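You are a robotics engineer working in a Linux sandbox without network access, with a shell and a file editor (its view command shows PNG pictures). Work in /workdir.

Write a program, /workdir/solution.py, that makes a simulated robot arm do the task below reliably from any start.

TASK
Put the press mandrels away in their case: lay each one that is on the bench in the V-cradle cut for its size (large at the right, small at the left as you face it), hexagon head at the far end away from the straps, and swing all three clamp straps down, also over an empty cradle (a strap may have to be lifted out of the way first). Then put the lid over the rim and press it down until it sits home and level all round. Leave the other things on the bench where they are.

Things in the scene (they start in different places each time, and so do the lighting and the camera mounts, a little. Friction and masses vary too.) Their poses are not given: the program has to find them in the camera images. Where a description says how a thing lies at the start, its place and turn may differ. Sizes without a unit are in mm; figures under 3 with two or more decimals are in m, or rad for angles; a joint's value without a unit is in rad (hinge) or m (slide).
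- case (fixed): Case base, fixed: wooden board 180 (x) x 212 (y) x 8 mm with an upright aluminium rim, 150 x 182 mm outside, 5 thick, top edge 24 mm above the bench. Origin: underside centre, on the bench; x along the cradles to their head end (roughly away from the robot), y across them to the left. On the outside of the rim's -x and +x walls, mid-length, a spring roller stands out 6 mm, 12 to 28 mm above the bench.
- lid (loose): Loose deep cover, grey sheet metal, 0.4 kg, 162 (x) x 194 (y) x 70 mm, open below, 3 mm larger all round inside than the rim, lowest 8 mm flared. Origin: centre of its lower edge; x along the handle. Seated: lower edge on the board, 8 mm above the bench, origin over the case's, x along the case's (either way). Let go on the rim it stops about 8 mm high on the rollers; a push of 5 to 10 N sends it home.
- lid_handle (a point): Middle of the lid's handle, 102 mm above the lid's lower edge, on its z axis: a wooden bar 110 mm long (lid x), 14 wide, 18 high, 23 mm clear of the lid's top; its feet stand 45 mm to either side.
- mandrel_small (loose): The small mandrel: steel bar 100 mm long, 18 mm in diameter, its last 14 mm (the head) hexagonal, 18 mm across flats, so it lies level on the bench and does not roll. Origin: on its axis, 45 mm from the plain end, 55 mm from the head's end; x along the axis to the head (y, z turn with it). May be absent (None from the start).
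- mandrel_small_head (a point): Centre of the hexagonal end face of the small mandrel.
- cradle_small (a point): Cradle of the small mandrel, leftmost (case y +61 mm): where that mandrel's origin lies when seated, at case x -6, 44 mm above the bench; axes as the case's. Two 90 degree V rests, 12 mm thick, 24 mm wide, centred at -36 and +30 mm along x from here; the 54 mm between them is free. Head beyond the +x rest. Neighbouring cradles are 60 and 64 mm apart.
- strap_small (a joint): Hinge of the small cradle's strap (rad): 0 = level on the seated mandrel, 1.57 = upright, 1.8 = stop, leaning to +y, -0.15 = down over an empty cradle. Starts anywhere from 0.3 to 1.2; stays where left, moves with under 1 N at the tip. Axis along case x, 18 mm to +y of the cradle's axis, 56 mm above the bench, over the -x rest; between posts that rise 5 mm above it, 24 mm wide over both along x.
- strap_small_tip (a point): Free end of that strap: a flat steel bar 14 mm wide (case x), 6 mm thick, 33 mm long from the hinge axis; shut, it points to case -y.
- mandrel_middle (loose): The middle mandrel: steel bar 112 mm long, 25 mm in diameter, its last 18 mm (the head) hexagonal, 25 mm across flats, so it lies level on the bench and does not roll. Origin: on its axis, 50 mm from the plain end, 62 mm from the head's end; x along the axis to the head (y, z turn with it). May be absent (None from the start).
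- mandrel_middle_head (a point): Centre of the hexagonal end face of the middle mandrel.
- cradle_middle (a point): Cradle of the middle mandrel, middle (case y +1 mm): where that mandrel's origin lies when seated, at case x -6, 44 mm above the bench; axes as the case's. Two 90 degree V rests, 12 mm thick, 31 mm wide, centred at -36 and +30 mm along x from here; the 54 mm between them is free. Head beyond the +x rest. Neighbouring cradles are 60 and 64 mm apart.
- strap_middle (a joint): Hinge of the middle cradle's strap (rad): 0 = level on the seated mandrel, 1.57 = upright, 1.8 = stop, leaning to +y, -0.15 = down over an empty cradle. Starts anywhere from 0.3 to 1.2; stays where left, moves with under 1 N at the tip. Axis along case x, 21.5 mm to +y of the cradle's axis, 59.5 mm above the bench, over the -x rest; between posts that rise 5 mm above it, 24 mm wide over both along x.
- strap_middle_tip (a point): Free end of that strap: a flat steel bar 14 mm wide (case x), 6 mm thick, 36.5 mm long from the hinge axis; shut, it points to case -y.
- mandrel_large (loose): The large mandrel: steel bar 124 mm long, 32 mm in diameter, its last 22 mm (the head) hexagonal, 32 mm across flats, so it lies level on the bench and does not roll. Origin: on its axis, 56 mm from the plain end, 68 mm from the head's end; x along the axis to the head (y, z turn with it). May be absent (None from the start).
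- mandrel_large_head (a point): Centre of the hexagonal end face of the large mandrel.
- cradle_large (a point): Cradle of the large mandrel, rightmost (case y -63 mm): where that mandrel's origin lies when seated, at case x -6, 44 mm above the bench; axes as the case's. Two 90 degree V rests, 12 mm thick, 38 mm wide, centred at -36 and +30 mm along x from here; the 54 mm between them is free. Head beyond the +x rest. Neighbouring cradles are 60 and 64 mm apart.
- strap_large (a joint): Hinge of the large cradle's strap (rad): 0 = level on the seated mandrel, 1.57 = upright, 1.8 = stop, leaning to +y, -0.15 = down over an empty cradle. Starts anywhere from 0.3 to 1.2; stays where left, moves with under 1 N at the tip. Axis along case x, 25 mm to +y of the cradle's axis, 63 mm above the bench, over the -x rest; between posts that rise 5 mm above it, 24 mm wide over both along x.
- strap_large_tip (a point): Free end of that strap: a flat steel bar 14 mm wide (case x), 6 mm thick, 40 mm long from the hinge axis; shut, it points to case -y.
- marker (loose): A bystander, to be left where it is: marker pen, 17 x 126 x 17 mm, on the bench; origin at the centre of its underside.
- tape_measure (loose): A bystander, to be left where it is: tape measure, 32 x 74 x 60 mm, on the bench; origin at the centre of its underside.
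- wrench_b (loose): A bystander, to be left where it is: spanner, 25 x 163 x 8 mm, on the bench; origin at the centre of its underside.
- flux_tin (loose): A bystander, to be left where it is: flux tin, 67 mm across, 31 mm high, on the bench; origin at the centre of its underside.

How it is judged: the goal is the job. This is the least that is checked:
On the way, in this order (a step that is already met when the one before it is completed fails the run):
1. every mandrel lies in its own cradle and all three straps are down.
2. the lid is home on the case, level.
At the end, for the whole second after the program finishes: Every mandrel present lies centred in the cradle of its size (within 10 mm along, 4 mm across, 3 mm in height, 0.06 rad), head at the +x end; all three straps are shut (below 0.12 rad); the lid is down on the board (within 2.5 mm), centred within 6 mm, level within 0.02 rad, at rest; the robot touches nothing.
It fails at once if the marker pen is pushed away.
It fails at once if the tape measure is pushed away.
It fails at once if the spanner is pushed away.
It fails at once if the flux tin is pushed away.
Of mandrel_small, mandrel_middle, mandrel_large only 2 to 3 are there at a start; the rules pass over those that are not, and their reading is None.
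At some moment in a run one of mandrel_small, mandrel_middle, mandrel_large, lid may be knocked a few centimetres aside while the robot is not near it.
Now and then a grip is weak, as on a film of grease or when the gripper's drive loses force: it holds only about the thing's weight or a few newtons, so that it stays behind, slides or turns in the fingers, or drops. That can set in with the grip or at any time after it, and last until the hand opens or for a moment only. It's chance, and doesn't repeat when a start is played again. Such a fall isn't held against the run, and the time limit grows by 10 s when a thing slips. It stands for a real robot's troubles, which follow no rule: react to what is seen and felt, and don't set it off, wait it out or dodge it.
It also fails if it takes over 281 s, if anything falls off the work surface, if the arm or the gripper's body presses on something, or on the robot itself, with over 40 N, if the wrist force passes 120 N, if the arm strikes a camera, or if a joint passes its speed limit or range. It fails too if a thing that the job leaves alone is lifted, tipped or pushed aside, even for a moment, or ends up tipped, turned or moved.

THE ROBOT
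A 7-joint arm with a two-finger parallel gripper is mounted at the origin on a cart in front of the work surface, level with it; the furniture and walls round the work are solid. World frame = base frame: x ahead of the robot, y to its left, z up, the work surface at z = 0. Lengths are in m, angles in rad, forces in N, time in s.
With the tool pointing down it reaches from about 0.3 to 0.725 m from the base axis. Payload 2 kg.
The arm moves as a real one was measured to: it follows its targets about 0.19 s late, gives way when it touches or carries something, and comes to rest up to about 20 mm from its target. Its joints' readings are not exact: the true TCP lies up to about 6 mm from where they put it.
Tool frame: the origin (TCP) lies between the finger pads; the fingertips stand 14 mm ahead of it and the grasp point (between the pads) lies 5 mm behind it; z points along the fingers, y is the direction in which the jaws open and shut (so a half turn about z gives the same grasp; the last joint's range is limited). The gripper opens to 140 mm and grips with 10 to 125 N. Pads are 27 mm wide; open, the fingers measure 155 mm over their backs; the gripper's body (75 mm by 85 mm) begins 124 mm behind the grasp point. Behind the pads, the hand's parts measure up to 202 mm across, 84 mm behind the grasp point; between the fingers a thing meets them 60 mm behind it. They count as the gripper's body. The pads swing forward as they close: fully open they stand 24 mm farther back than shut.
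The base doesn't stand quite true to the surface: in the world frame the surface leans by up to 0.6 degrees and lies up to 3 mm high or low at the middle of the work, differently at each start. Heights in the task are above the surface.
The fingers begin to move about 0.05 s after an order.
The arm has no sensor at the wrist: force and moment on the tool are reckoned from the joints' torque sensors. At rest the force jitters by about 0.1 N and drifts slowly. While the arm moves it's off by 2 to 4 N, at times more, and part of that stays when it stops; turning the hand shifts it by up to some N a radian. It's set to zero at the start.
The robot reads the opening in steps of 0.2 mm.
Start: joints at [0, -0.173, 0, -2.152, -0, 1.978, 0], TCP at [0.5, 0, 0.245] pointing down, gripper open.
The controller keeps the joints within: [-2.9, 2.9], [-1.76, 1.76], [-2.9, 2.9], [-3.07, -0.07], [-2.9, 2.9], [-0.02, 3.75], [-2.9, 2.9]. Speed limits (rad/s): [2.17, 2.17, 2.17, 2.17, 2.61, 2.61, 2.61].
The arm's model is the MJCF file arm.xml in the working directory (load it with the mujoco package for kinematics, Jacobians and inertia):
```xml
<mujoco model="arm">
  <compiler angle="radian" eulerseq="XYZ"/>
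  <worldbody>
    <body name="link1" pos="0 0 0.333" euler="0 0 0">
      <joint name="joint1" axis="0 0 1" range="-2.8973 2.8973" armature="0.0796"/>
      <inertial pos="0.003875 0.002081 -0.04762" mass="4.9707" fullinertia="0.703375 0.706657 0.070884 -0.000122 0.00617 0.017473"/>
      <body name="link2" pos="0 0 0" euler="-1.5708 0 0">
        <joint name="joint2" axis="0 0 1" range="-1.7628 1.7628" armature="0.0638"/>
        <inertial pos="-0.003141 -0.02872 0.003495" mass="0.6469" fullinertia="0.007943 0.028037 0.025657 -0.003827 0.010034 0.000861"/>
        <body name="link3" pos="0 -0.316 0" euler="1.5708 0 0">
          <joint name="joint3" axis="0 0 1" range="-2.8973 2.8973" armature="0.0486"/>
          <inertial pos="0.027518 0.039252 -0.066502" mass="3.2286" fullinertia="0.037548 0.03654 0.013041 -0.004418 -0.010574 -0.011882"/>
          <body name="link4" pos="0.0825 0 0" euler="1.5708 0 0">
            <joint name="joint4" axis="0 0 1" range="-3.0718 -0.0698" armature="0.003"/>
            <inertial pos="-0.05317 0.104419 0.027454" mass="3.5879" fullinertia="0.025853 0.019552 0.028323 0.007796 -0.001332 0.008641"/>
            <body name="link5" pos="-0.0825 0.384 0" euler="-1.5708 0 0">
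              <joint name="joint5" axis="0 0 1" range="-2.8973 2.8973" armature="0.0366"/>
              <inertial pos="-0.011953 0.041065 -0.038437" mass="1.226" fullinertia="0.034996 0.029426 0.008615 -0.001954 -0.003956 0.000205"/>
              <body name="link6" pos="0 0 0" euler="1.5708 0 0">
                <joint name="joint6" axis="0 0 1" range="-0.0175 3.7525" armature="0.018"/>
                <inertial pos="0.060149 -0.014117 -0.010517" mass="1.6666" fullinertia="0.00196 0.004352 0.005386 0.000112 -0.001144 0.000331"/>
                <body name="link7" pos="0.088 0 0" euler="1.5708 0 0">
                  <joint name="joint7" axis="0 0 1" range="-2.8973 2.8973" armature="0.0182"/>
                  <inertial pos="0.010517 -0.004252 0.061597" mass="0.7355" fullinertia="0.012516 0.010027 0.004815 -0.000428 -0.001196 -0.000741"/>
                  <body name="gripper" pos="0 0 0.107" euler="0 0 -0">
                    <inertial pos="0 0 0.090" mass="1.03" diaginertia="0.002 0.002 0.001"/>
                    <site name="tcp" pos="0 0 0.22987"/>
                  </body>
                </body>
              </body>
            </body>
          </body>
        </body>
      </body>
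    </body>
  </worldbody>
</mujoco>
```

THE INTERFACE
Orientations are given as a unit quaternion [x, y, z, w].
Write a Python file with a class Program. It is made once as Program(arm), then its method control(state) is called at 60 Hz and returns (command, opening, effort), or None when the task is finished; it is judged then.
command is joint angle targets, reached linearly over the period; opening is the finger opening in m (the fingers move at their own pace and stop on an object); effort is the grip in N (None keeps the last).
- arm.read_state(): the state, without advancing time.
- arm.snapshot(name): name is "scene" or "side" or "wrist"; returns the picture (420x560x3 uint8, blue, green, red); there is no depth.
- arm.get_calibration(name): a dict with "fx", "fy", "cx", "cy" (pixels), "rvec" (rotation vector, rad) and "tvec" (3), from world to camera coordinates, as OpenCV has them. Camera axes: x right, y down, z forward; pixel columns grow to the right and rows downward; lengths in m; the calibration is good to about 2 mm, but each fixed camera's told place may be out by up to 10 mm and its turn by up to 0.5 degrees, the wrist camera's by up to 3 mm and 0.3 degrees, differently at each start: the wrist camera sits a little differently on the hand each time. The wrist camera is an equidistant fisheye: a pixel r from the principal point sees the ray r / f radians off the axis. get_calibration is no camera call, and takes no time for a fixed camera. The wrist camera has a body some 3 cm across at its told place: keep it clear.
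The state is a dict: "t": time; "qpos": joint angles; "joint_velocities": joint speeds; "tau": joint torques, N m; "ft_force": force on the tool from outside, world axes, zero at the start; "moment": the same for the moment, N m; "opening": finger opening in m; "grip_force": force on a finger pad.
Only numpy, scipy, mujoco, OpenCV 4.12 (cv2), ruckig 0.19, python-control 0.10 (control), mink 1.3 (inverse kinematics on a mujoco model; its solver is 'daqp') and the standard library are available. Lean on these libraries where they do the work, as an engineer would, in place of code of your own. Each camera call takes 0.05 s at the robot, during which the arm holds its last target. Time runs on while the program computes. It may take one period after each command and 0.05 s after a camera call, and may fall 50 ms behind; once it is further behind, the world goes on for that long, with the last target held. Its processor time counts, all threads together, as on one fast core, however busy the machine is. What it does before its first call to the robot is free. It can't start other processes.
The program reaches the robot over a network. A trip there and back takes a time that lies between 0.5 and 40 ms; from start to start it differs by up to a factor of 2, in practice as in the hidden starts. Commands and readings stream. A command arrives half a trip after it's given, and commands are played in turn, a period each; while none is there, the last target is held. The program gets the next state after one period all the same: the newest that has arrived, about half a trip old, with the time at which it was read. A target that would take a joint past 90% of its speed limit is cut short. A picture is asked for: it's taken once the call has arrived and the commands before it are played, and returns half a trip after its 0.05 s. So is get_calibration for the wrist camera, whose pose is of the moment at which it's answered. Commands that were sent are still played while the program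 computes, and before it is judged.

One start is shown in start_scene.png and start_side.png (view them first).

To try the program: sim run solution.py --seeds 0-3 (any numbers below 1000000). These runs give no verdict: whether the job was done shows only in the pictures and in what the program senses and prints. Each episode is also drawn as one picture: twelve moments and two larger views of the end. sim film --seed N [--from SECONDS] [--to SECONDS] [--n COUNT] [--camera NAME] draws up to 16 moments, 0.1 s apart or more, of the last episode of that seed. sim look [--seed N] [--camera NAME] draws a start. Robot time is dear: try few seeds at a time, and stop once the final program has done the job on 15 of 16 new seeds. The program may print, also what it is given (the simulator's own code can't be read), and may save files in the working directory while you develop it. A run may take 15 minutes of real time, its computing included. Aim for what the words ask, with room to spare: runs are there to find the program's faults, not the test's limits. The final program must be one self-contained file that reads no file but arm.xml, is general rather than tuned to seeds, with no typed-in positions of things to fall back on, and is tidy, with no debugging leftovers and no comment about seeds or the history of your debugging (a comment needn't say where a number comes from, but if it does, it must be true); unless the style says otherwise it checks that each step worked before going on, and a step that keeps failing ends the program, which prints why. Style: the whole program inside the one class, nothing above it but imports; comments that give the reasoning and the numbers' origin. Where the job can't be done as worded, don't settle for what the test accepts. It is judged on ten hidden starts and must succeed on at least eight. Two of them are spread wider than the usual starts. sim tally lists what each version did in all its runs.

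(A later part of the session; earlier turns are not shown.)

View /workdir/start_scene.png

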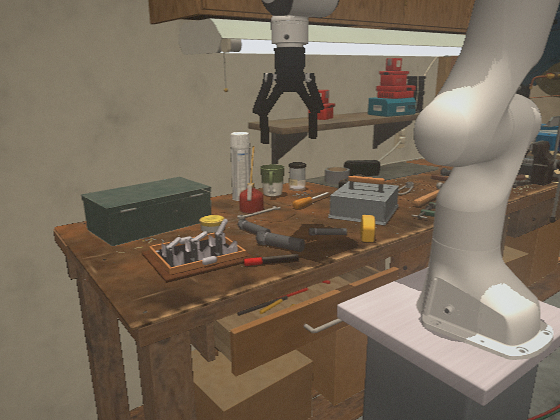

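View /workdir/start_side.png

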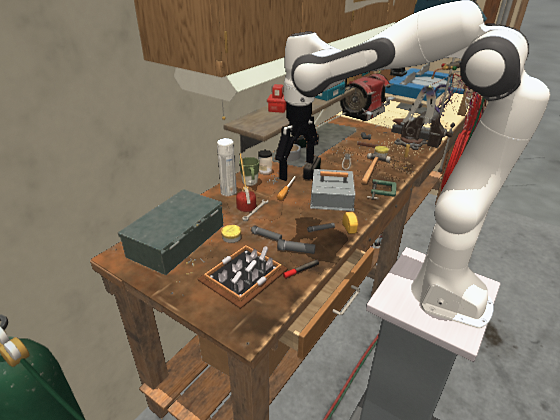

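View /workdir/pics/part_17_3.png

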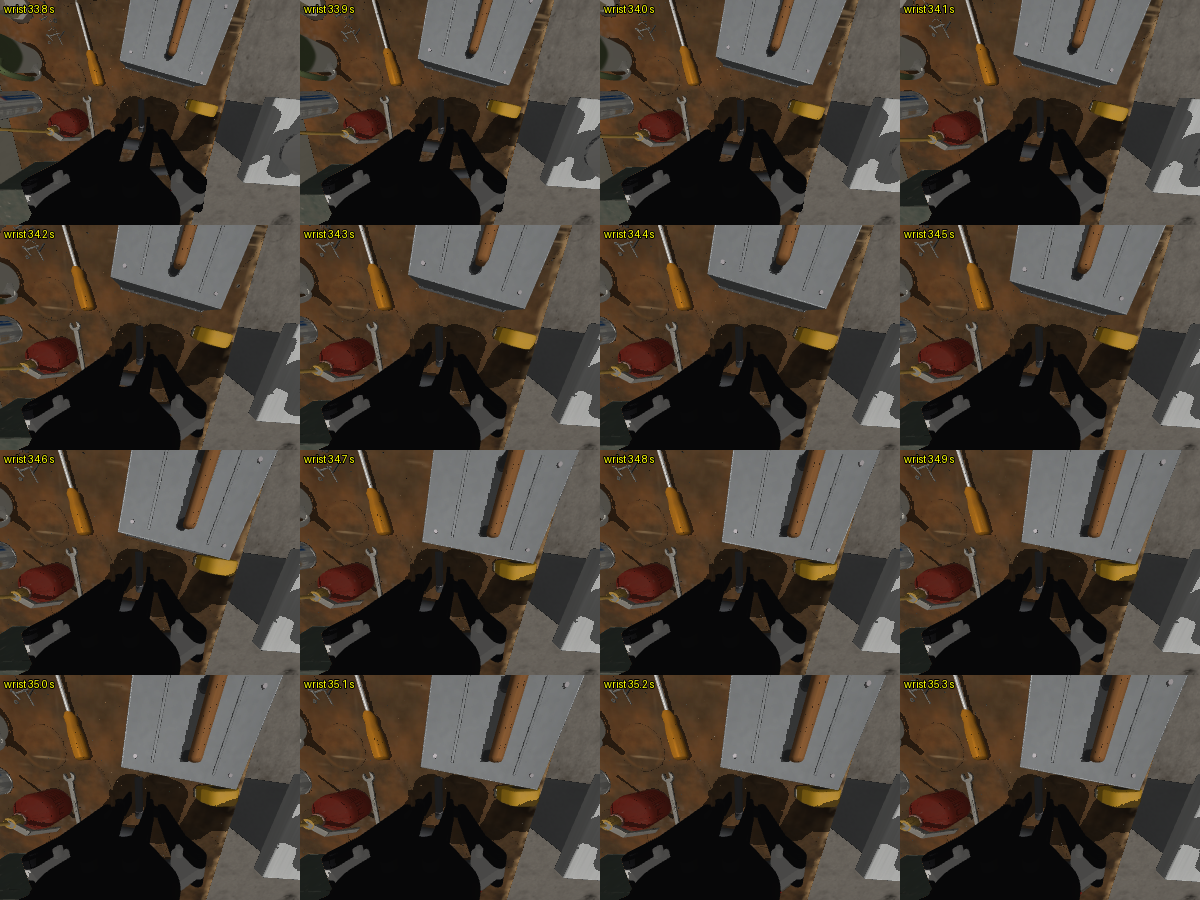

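```bash
cd /workdir && sim run solution.py --seeds 1016-1023 2>&1 | tail -120; sim tally | tail -2
```

```text
seed 1016: ran (111.17 s, 2.58 s of it while the program computed)
  peaks (forces smoothed over 0.04 s; joint_speed as a share of its limit): {'wrist_N': 28.03, 'joint_speed': 0.72}
  printed:
      12.2 s  mandrels on the bench: small, large
      43.9 s  the small mandrel is in its cradle
      65.0 s  the large mandrel is in its cradle
     109.7 s  the lid is home: -0.8 mm high, 0.002 rad aslant
seed 1017: ran (109.57 s, 2.53 s of it while the program computed)
  peaks (forces smoothed over 0.04 s; joint_speed as a share of its limit): {'wrist_N': 28.19, 'joint_speed': 0.53}
  printed:
      11.9 s  mandrels on the bench: middle, small
      44.8 s  the small mandrel is in its cradle
      64.4 s  the middle mandrel is in its cradle
     108.1 s  the lid is home: 1.0 mm high, 0.007 rad aslant
seed 1018: ran (138.42 s, 2.98 s of it while the program computed)
  peaks (forces smoothed over 0.04 s; joint_speed as a share of its limit): {'wrist_N': 27.22, 'joint_speed': 0.67}
  printed:
      11.8 s  mandrels on the bench: small, middle, large
      49.4 s  the small mandrel is in its cradle
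      58.5 s  no firm hold on the middle mandrel
      79.5 s  the middle mandrel is in its cradle
      98.4 s  the large mandrel is in its cradle
     137.0 s  the lid is home: 0.6 mm high, 0.008 rad aslant
seed 1019: ran (139.73 s, 3.16 s of it while the program computed)
  peaks (forces smoothed over 0.04 s; joint_speed as a share of its limit): {'wrist_N': 27.18, 'joint_speed': 0.69}
  printed:
      11.8 s  mandrels on the bench: middle, small
      43.7 s  the small mandrel is in its cradle
      87.0 s  the middle mandrel is in its cradle
     138.3 s  the lid is home: -0.1 mm high, 0.006 rad aslant
seed 1020: ran (108.01 s, 2.73 s of it while the program computed)
  peaks (forces smoothed over 0.04 s; joint_speed as a share of its limit): {'wrist_N': 25.99, 'joint_speed': 0.65}
  printed:
      11.9 s  mandrels on the bench: small, large
      42.9 s  the small mandrel is in its cradle
      62.9 s  the large mandrel is in its cradle
     106.6 s  the lid is home: -0.2 mm high, 0.011 rad aslant
seed 1021: ran (110.77 s, 2.63 s of it while the program computed)
  peaks (forces smoothed over 0.04 s; joint_speed as a share of its limit): {'wrist_N': 28.32, 'joint_speed': 0.69}
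  printed:
      12.1 s  mandrels on the bench: small, large
      44.6 s  the small mandrel is in its cradle
      65.0 s  the large mandrel is in its cradle
     109.3 s  the lid is home: 1.0 mm high, 0.005 rad aslant
seed 1022: ran (137.0 s, 2.64 s of it while the program computed)
  peaks (forces smoothed over 0.04 s; joint_speed as a share of its limit): {'wrist_N': 26.45, 'joint_speed': 0.71}
  printed:
      11.9 s  mandrels on the bench: small, middle, large
      50.1 s  the small mandrel is in its cradle
      76.7 s  the middle mandrel is in its cradle
      96.6 s  the large mandrel is in its cradle
     135.6 s  the lid is home: 0.8 mm high, 0.009 rad aslant
seed 1023: ran (120.02 s, 2.51 s of it while the program computed)
  peaks (forces smoothed over 0.04 s; joint_speed as a share of its limit): {'wrist_N': 27.21, 'joint_speed': 0.71}
  printed:
      11.8 s  mandrels on the bench: small, large
      43.8 s  the small mandrel is in its cradle
      74.7 s  the large mandrel is in its cradle
     118.6 s  the lid is home: 0.0 mm high, 0.004 rad aslant
seed 1016 drawn, picture: /workdir/pics/film_47_1016.png
seed 1017 drawn, picture: /workdir/pics/film_47_1017.png
seed 1018 drawn, picture: /workdir/pics/film_47_1018.png
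seed 1019 drawn, picture: /workdir/pics/film_47_1019.png
seed 1020 drawn, picture: /workdir/pics/film_47_1020.png
seed 1021 drawn, picture: /workdir/pics/film_47_1021.png
seed 1022 drawn, picture: /workdir/pics/film_47_1022.png
seed 1023 drawn, picture: /workdir/pics/film_47_1023.png
8 run
version 14, solution.py: 8 runs, on seeds 1000-1007; peak wrist force 29 N, highest fall 0 mm, largest shift of a thing to be left alone 0 mm
version 15, solution.py as it stands: 16 runs, on seeds 1008-1023; peak wrist force 29 N, highest fall 0 mm, largest shift of a thing to be left alone 1 mm
```

```bash
cd /workdir && cat > /tmp/chk.py <<'E'
import subprocess,cv2,numpy as np,glob
from concurrent.futures import ThreadPoolExecutor
home={1008:110.3,1009:136.1,1010:110.3,1011:131.1,1012:127.4,1013:139.3,1014:138.3,1015:135.2,1016:109.7,1017:108.1,1018:137.0,1019:138.3,1020:106.6,1021:109.3,1022:135.6,1023:118.6}
for s,t in home.items():
    o=subprocess.run(f'sim film --seed {s} --from {t-12.5:.1f} --to {t-9.5:.1f} --n 4 --camera wrist',shell=True,capture_output=True,text=True).stdout
    print(s,o.strip(),flush=True)
E
sim film --seed 1008 --from 80 --to 103 --n 16 --camera wrist; sim film --seed 1019 --from 45 --to 87 --n 16 --camera wrist;  sim film --seed 1023 --from 45 --to 75 --n 16 --camera wrist
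python - <<'E'
import cv2,numpy as np,glob
I=[]
for s in range(1008,1024):
    im=cv2.imread(glob.glob(f'pics/film_*_{s}.png')[0])[675:,600:][170:400,100:450]
    im=cv2.resize(im,None,fx=1.3,fy=1.3,interpolation=cv2.INTER_CUBIC); cv2.putText(im,str(s),(4,16),0,.55,(0,255,255),1); I.append(im)
cv2.imwrite('s.png',np.vstack([np.hstack(I[i:i+4]) for i in range(0,16,4)]))
E
```

View /workdir/s.png

```text
picture: /workdir/pics/part_18_1008.png
picture: /workdir/pics/part_19_1019.png
picture: /workdir/pics/part_20_1023.png
```

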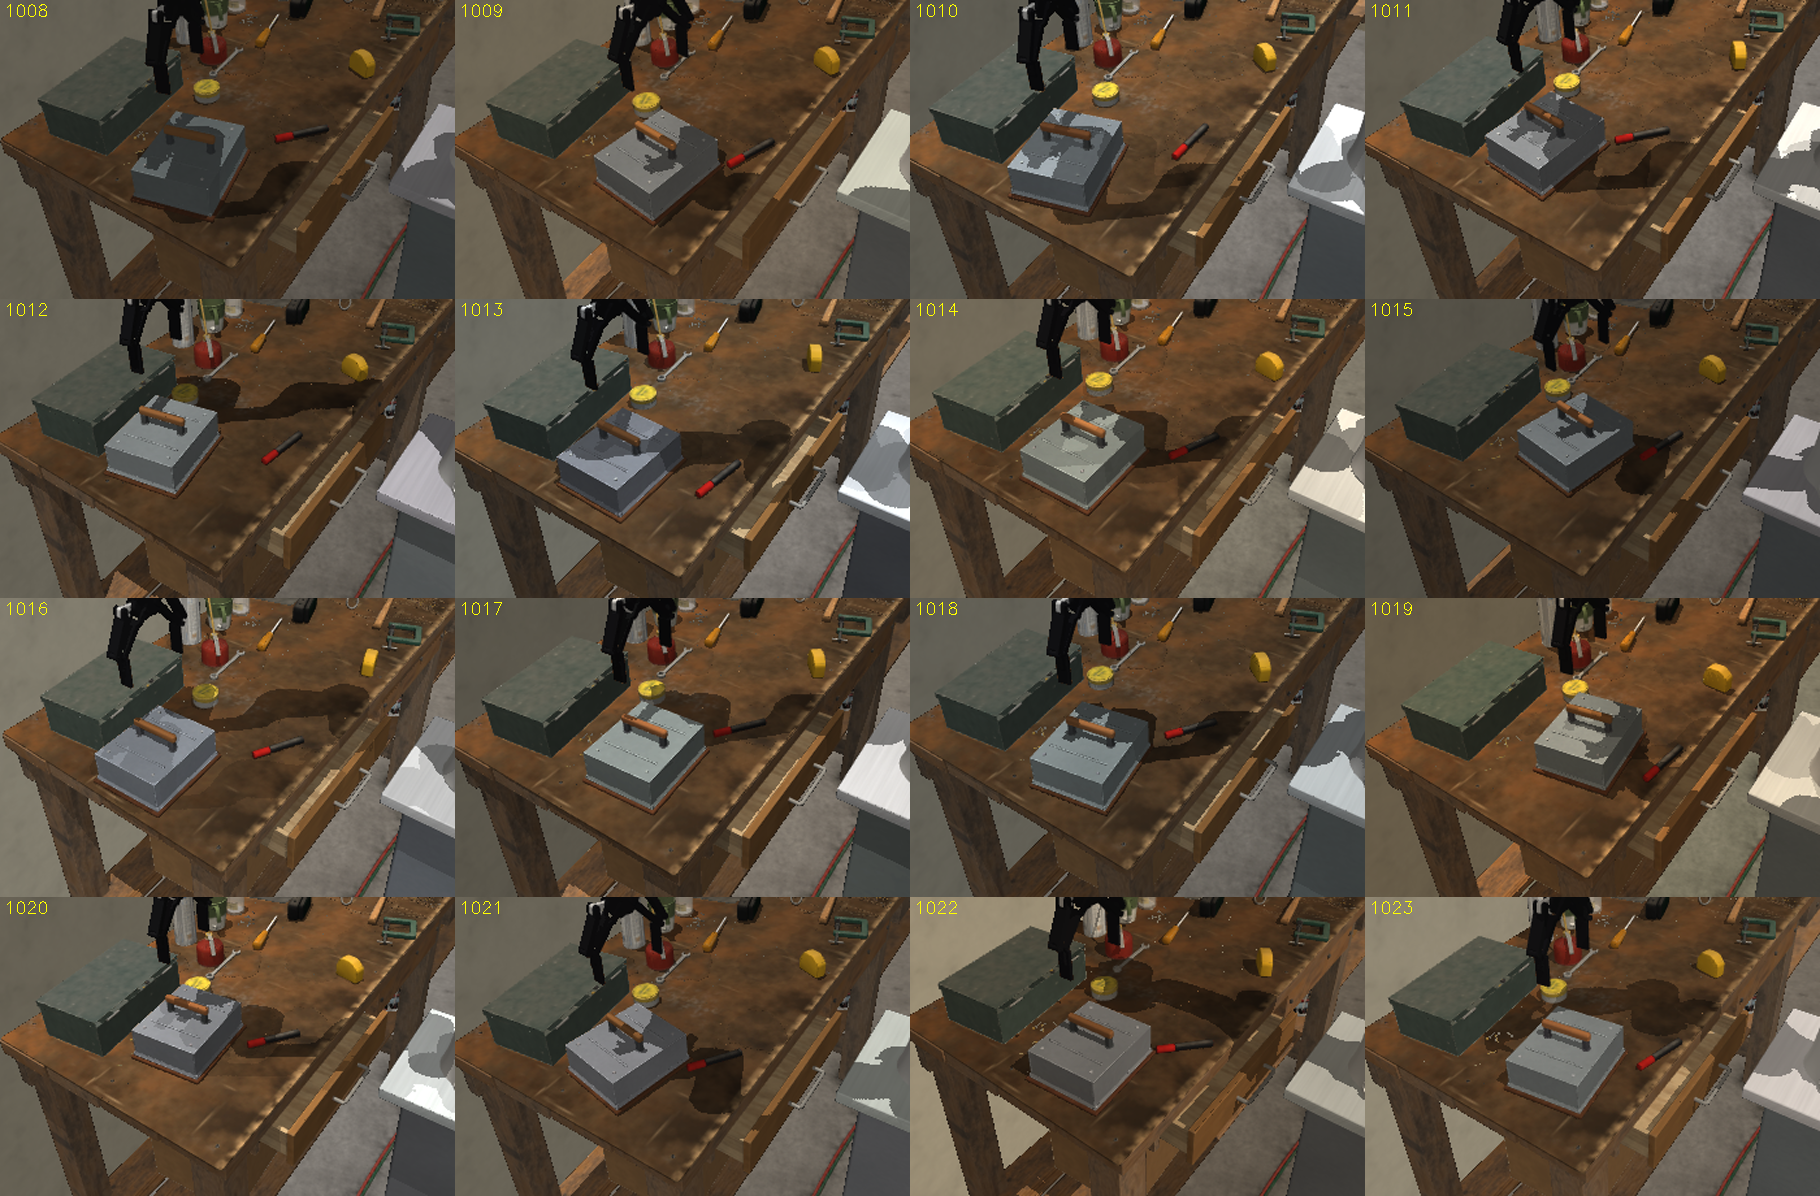

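View /workdir/pics/part_18_1008.png

View /workdir/pics/part_19_1019.png

View /workdir/pics/part_20_1023.png

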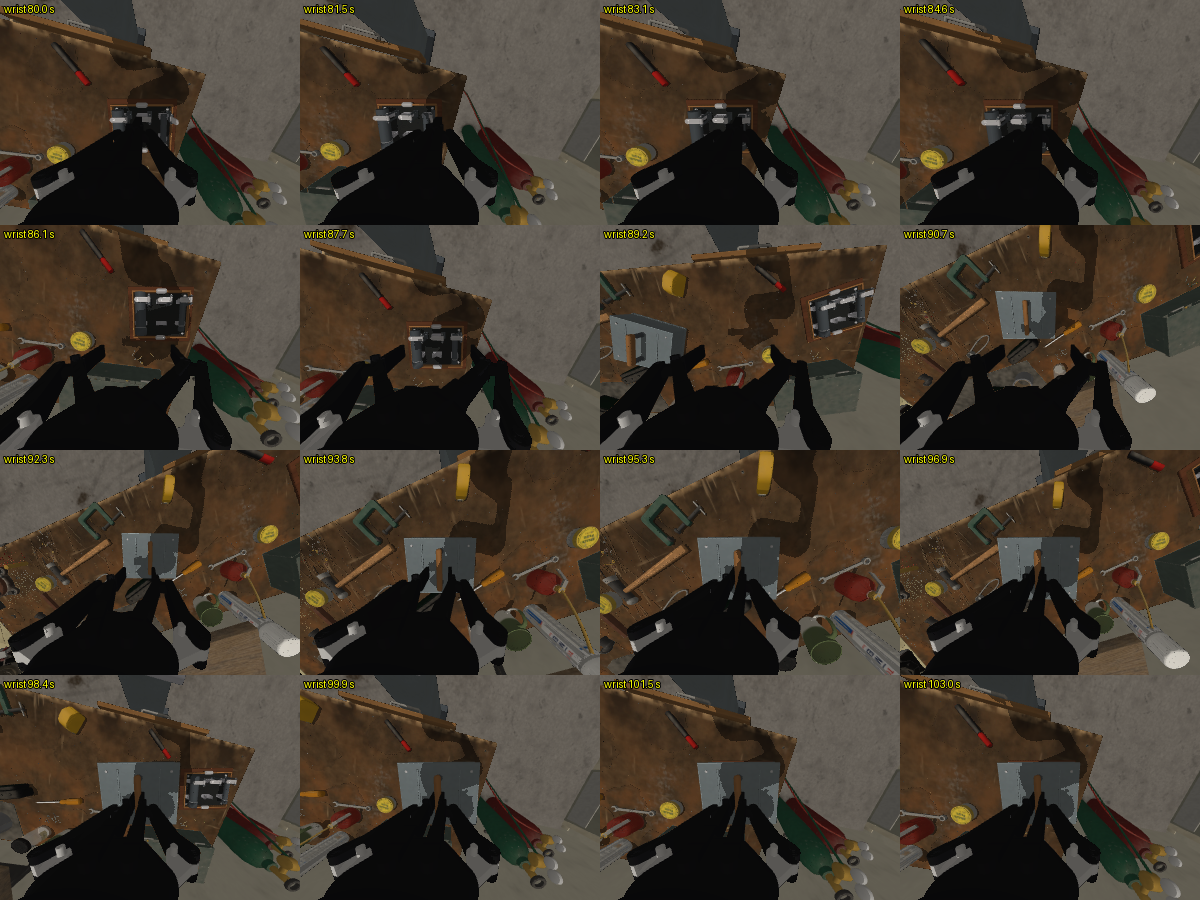

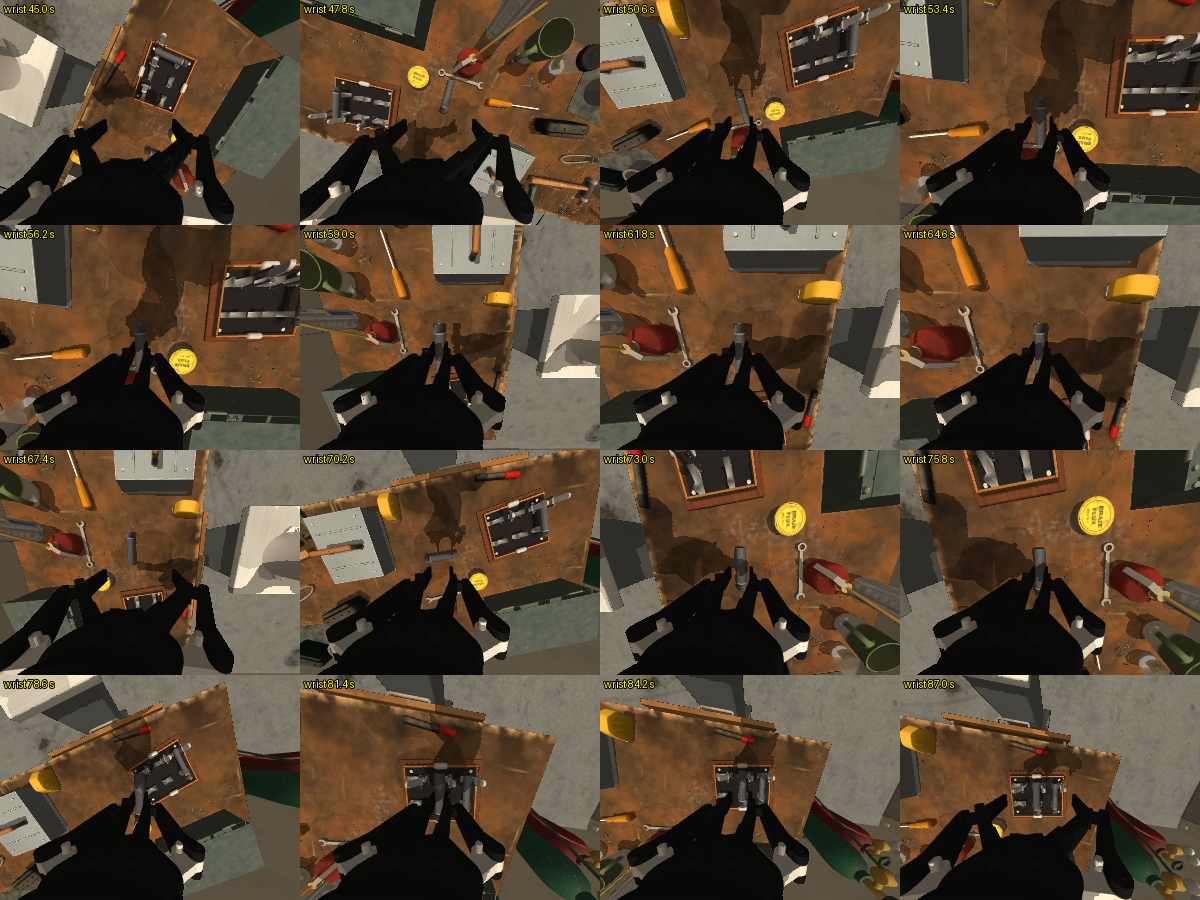

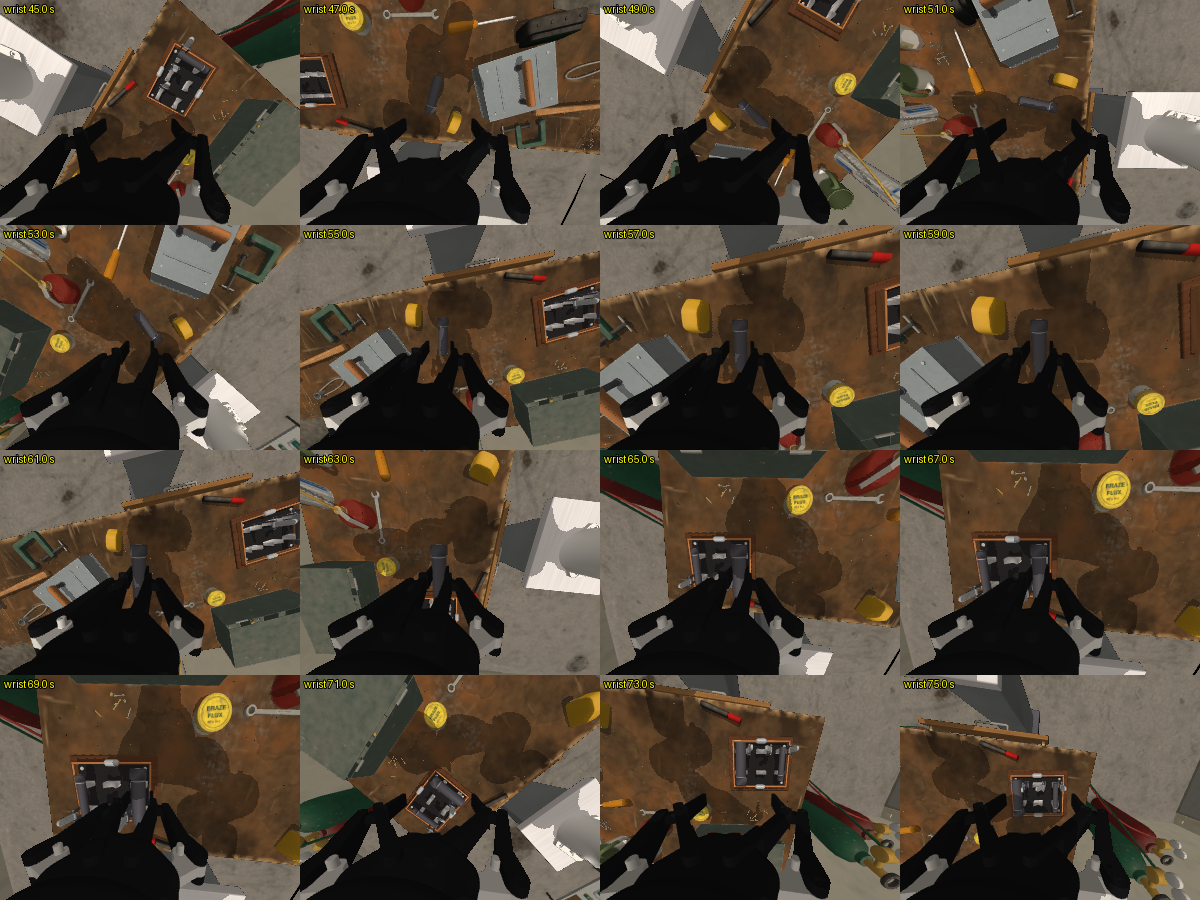

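```bash
cd /workdir && cat > /tmp/chk.py <<'E'
import subprocess,cv2,numpy as np
home={1008:110.3,1009:136.1,1010:110.3,1011:131.1,1012:127.4,1013:139.3,1014:138.3,1015:135.2,1016:109.7,1017:108.1,1018:137.0,1019:138.3,1020:106.6,1021:109.3,1022:135.6,1023:118.6}
I=[]
for s,t in home.items():
    o=subprocess.run(f'sim film --seed {s} --from {t-23.2:.1f} --to {t-22.6:.1f} --n 2 --camera wrist',shell=True,capture_output=True,text=True).stdout
    im=cv2.imread(o.split()[-1])[:,:600][110:320,190:430]
    im=(255*(cv2.resize(im,None,fx=1.9,fy=1.9,interpolation=cv2.INTER_CUBIC)/255.)**.65).astype(np.uint8); cv2.putText(im,str(s),(4,16),0,.55,(0,255,255),1); I.append(im)
cv2.imwrite('s.png',np.vstack([np.hstack(I[i:i+4]) for i in range(0,16,4)]))
E
python /tmp/chk.py
```

View /workdir/s.png

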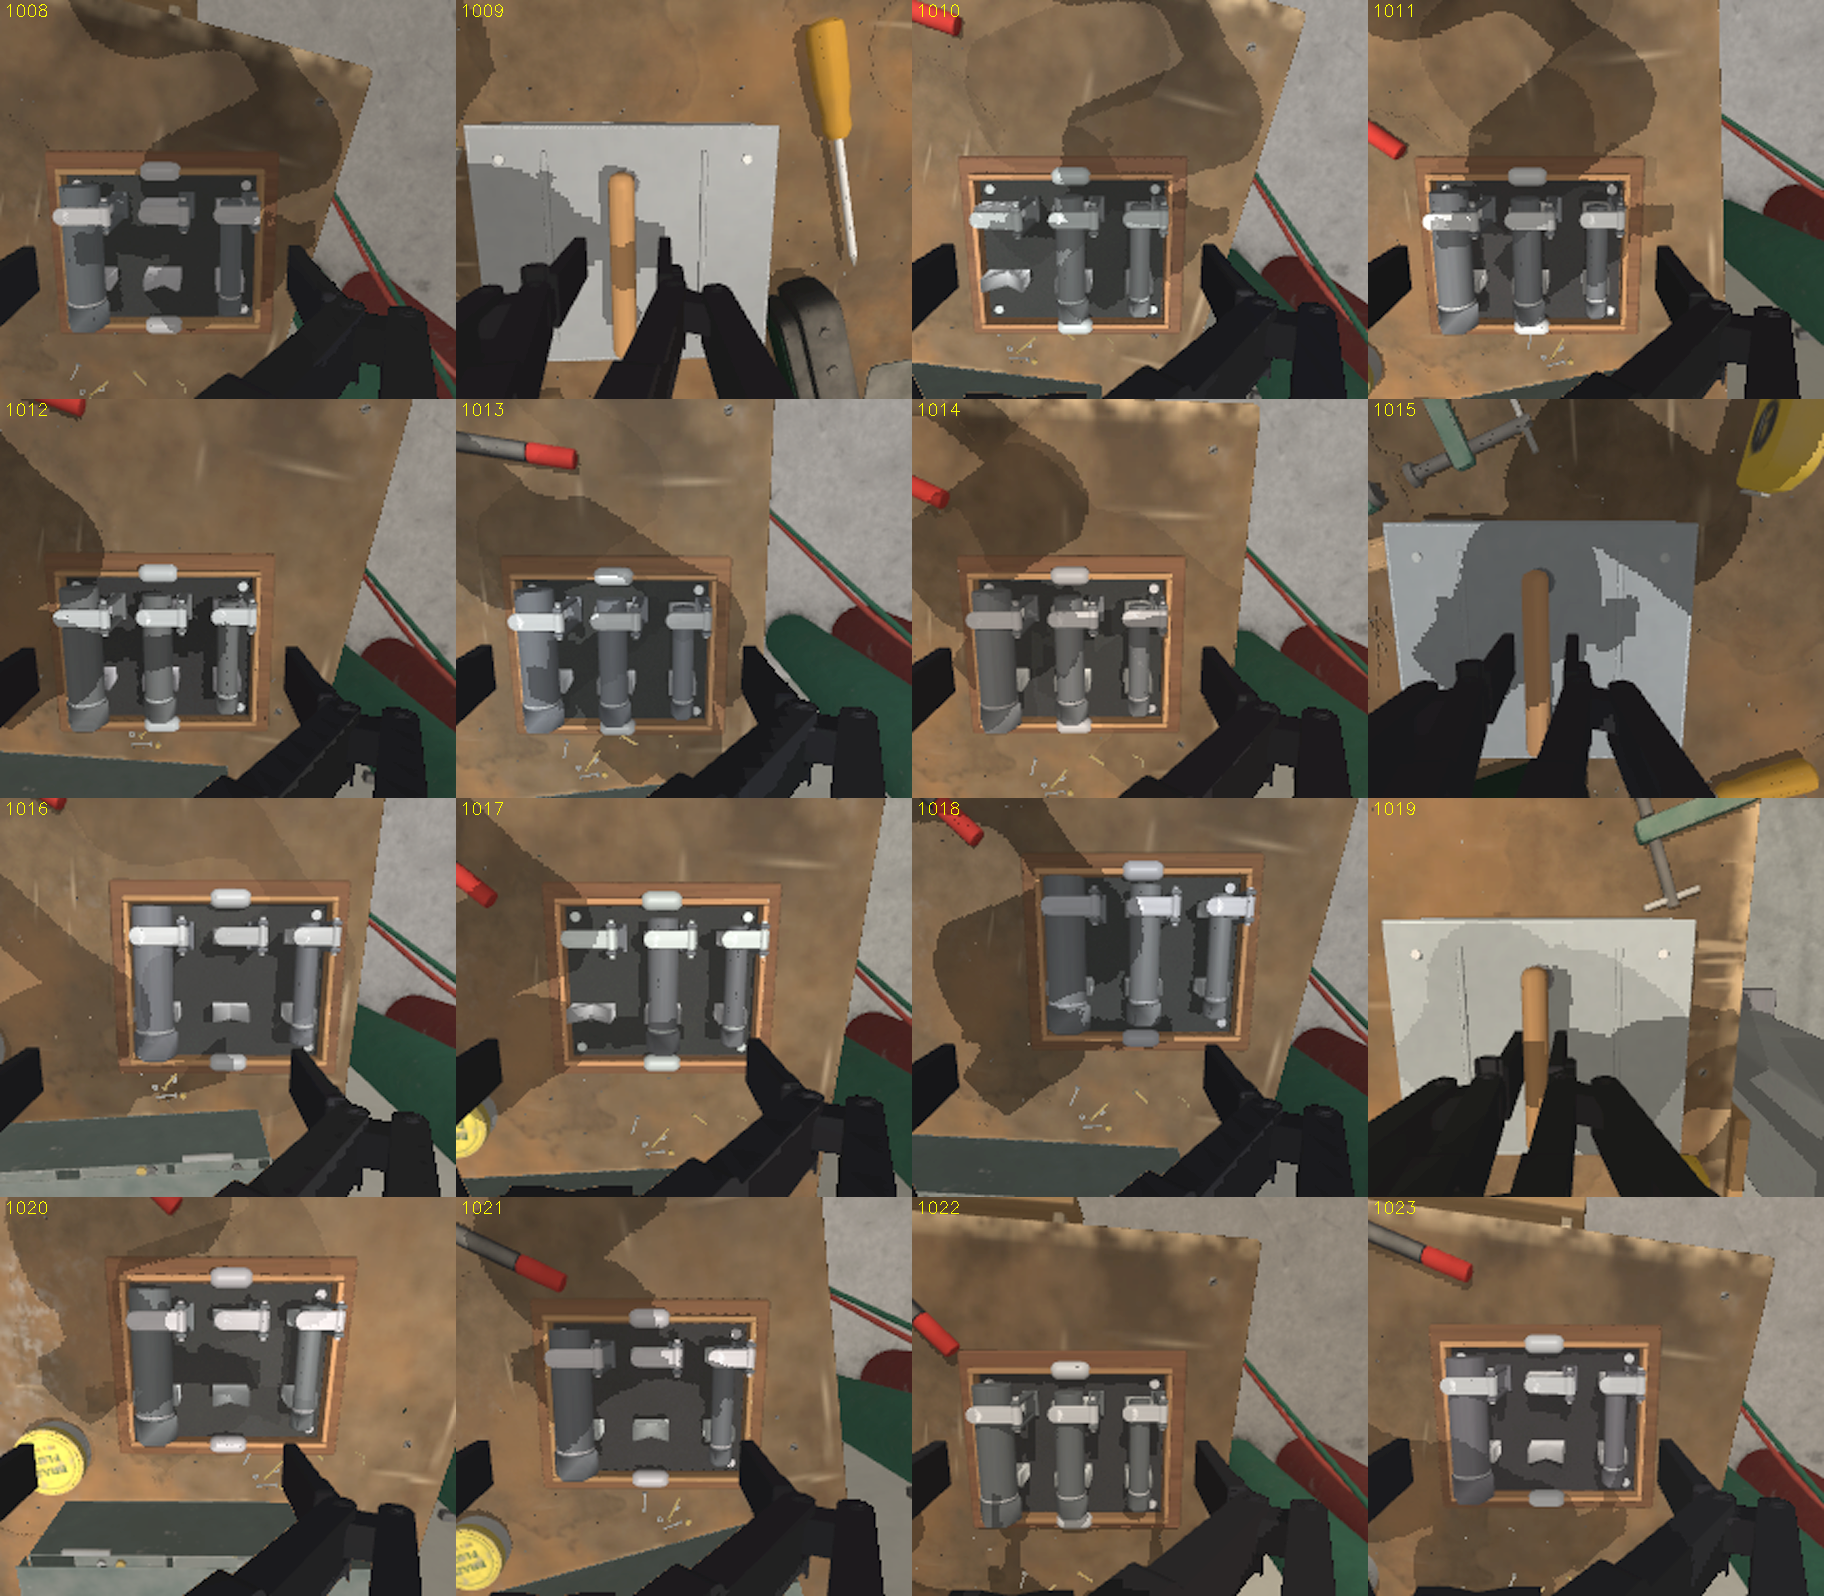

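```bash
cd /workdir && cat > /tmp/chk.py <<'E'
import subprocess,cv2,numpy as np
home={1009:136.1,1015:135.2,1019:138.3}
def film(s,a,b,n,c): return cv2.imread(subprocess.run(f'sim film --seed {s} --from {a:.1f} --to {b:.1f} --n {n} --camera {c}',shell=True,capture_output=True,text=True).stdout.split()[-1])
R=[]
for s,t in home.items():
    im=film(s,t-30.2,t-29.6,2,'wrist')[:,:600][110:320,190:430]
    I=[(255*(cv2.resize(im,(400,350),interpolation=cv2.INTER_CUBIC)/255.)**.65).astype(np.uint8)]
    for a,b in ((t-11,t-8.5),(t-4.5,t)):
        f=film(s,a,b,2,'side')
        for k in (0,600): I.append(cv2.resize(f[:,k:k+600][205:345,180:340],(400,350),interpolation=cv2.INTER_CUBIC))
    cv2.putText(I[0],str(s),(4,16),0,.55,(0,255,255),1); R.append(np.hstack(I))
cv2.imwrite('s.png',np.vstack(R))
E
python /tmp/chk.py
```

View /workdir/s.png

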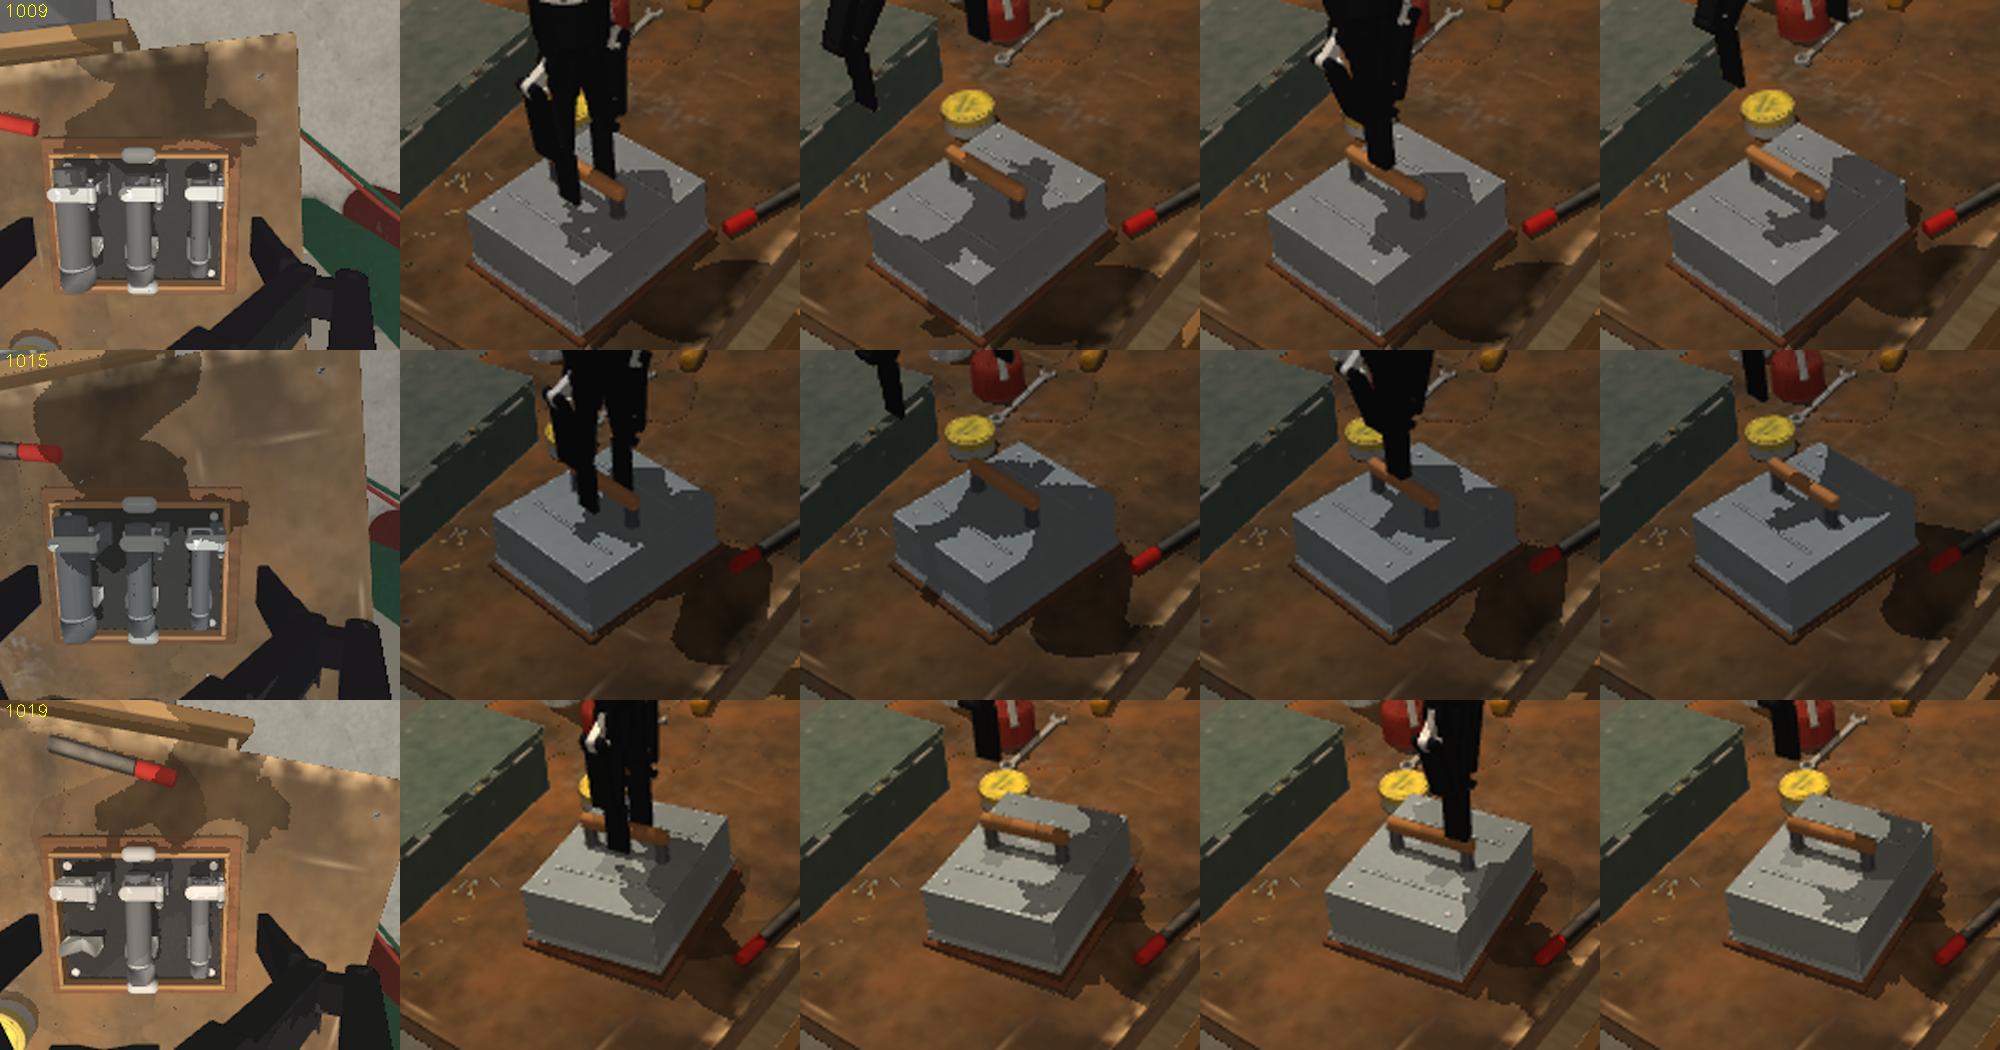

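```bash
cd /workdir && python - <<'E'
import ast,re
s=open('solution.py').read(); t=ast.parse(s)
print([type(n).__name__ for n in t.body], len(s.splitlines()), max(map(len,s.splitlines())))
print(re.findall(r'.*(?:seed|debug|TODO|imwrite|pickle|\bopen\().*',s,re.I))
c=t.body[-1]; print('unused:',[f.name for f in c.body if isinstance(f,ast.FunctionDef) and len(re.findall(r'\b'+f.name+r'\b',s))<2])
E
sim tally | tail -1
```

```text
['ImportFrom', 'ImportFrom', 'ImportFrom', 'Import', 'Import', 'Import', 'Import', 'Import', 'ImportFrom', 'ImportFrom', 'ClassDef'] 1390 118
['        todo, excess = list(self.MANDRELS)[::-1], {}', '            for name in todo:', '            todo = [name for name in excess if excess[name] > limit or self.straps[name] > self.STRAP_SEEN_DOWN]', '            if not todo or self.seated != set(self.mandrels):', '        raise RuntimeError(f"the strap of the {todo[0]} cradle will not go down")', '        while todo := [name for name in self.MANDRELS if name in self.mandrels and name not in self.seated]:', '            strays = [name for name in todo if self.near_case(self.mandrels[name], 0.03)]', '            name = min(strays, key=tries.get) if strays else todo[0]', '                yield from self.open_straps(todo)']
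unused: ['__init__']
version 15, solution.py as it stands: 16 runs, on seeds 1008-1023; peak wrist force 29 N, highest fall 0 mm, largest shift of a thing to be left alone 1 mm
```

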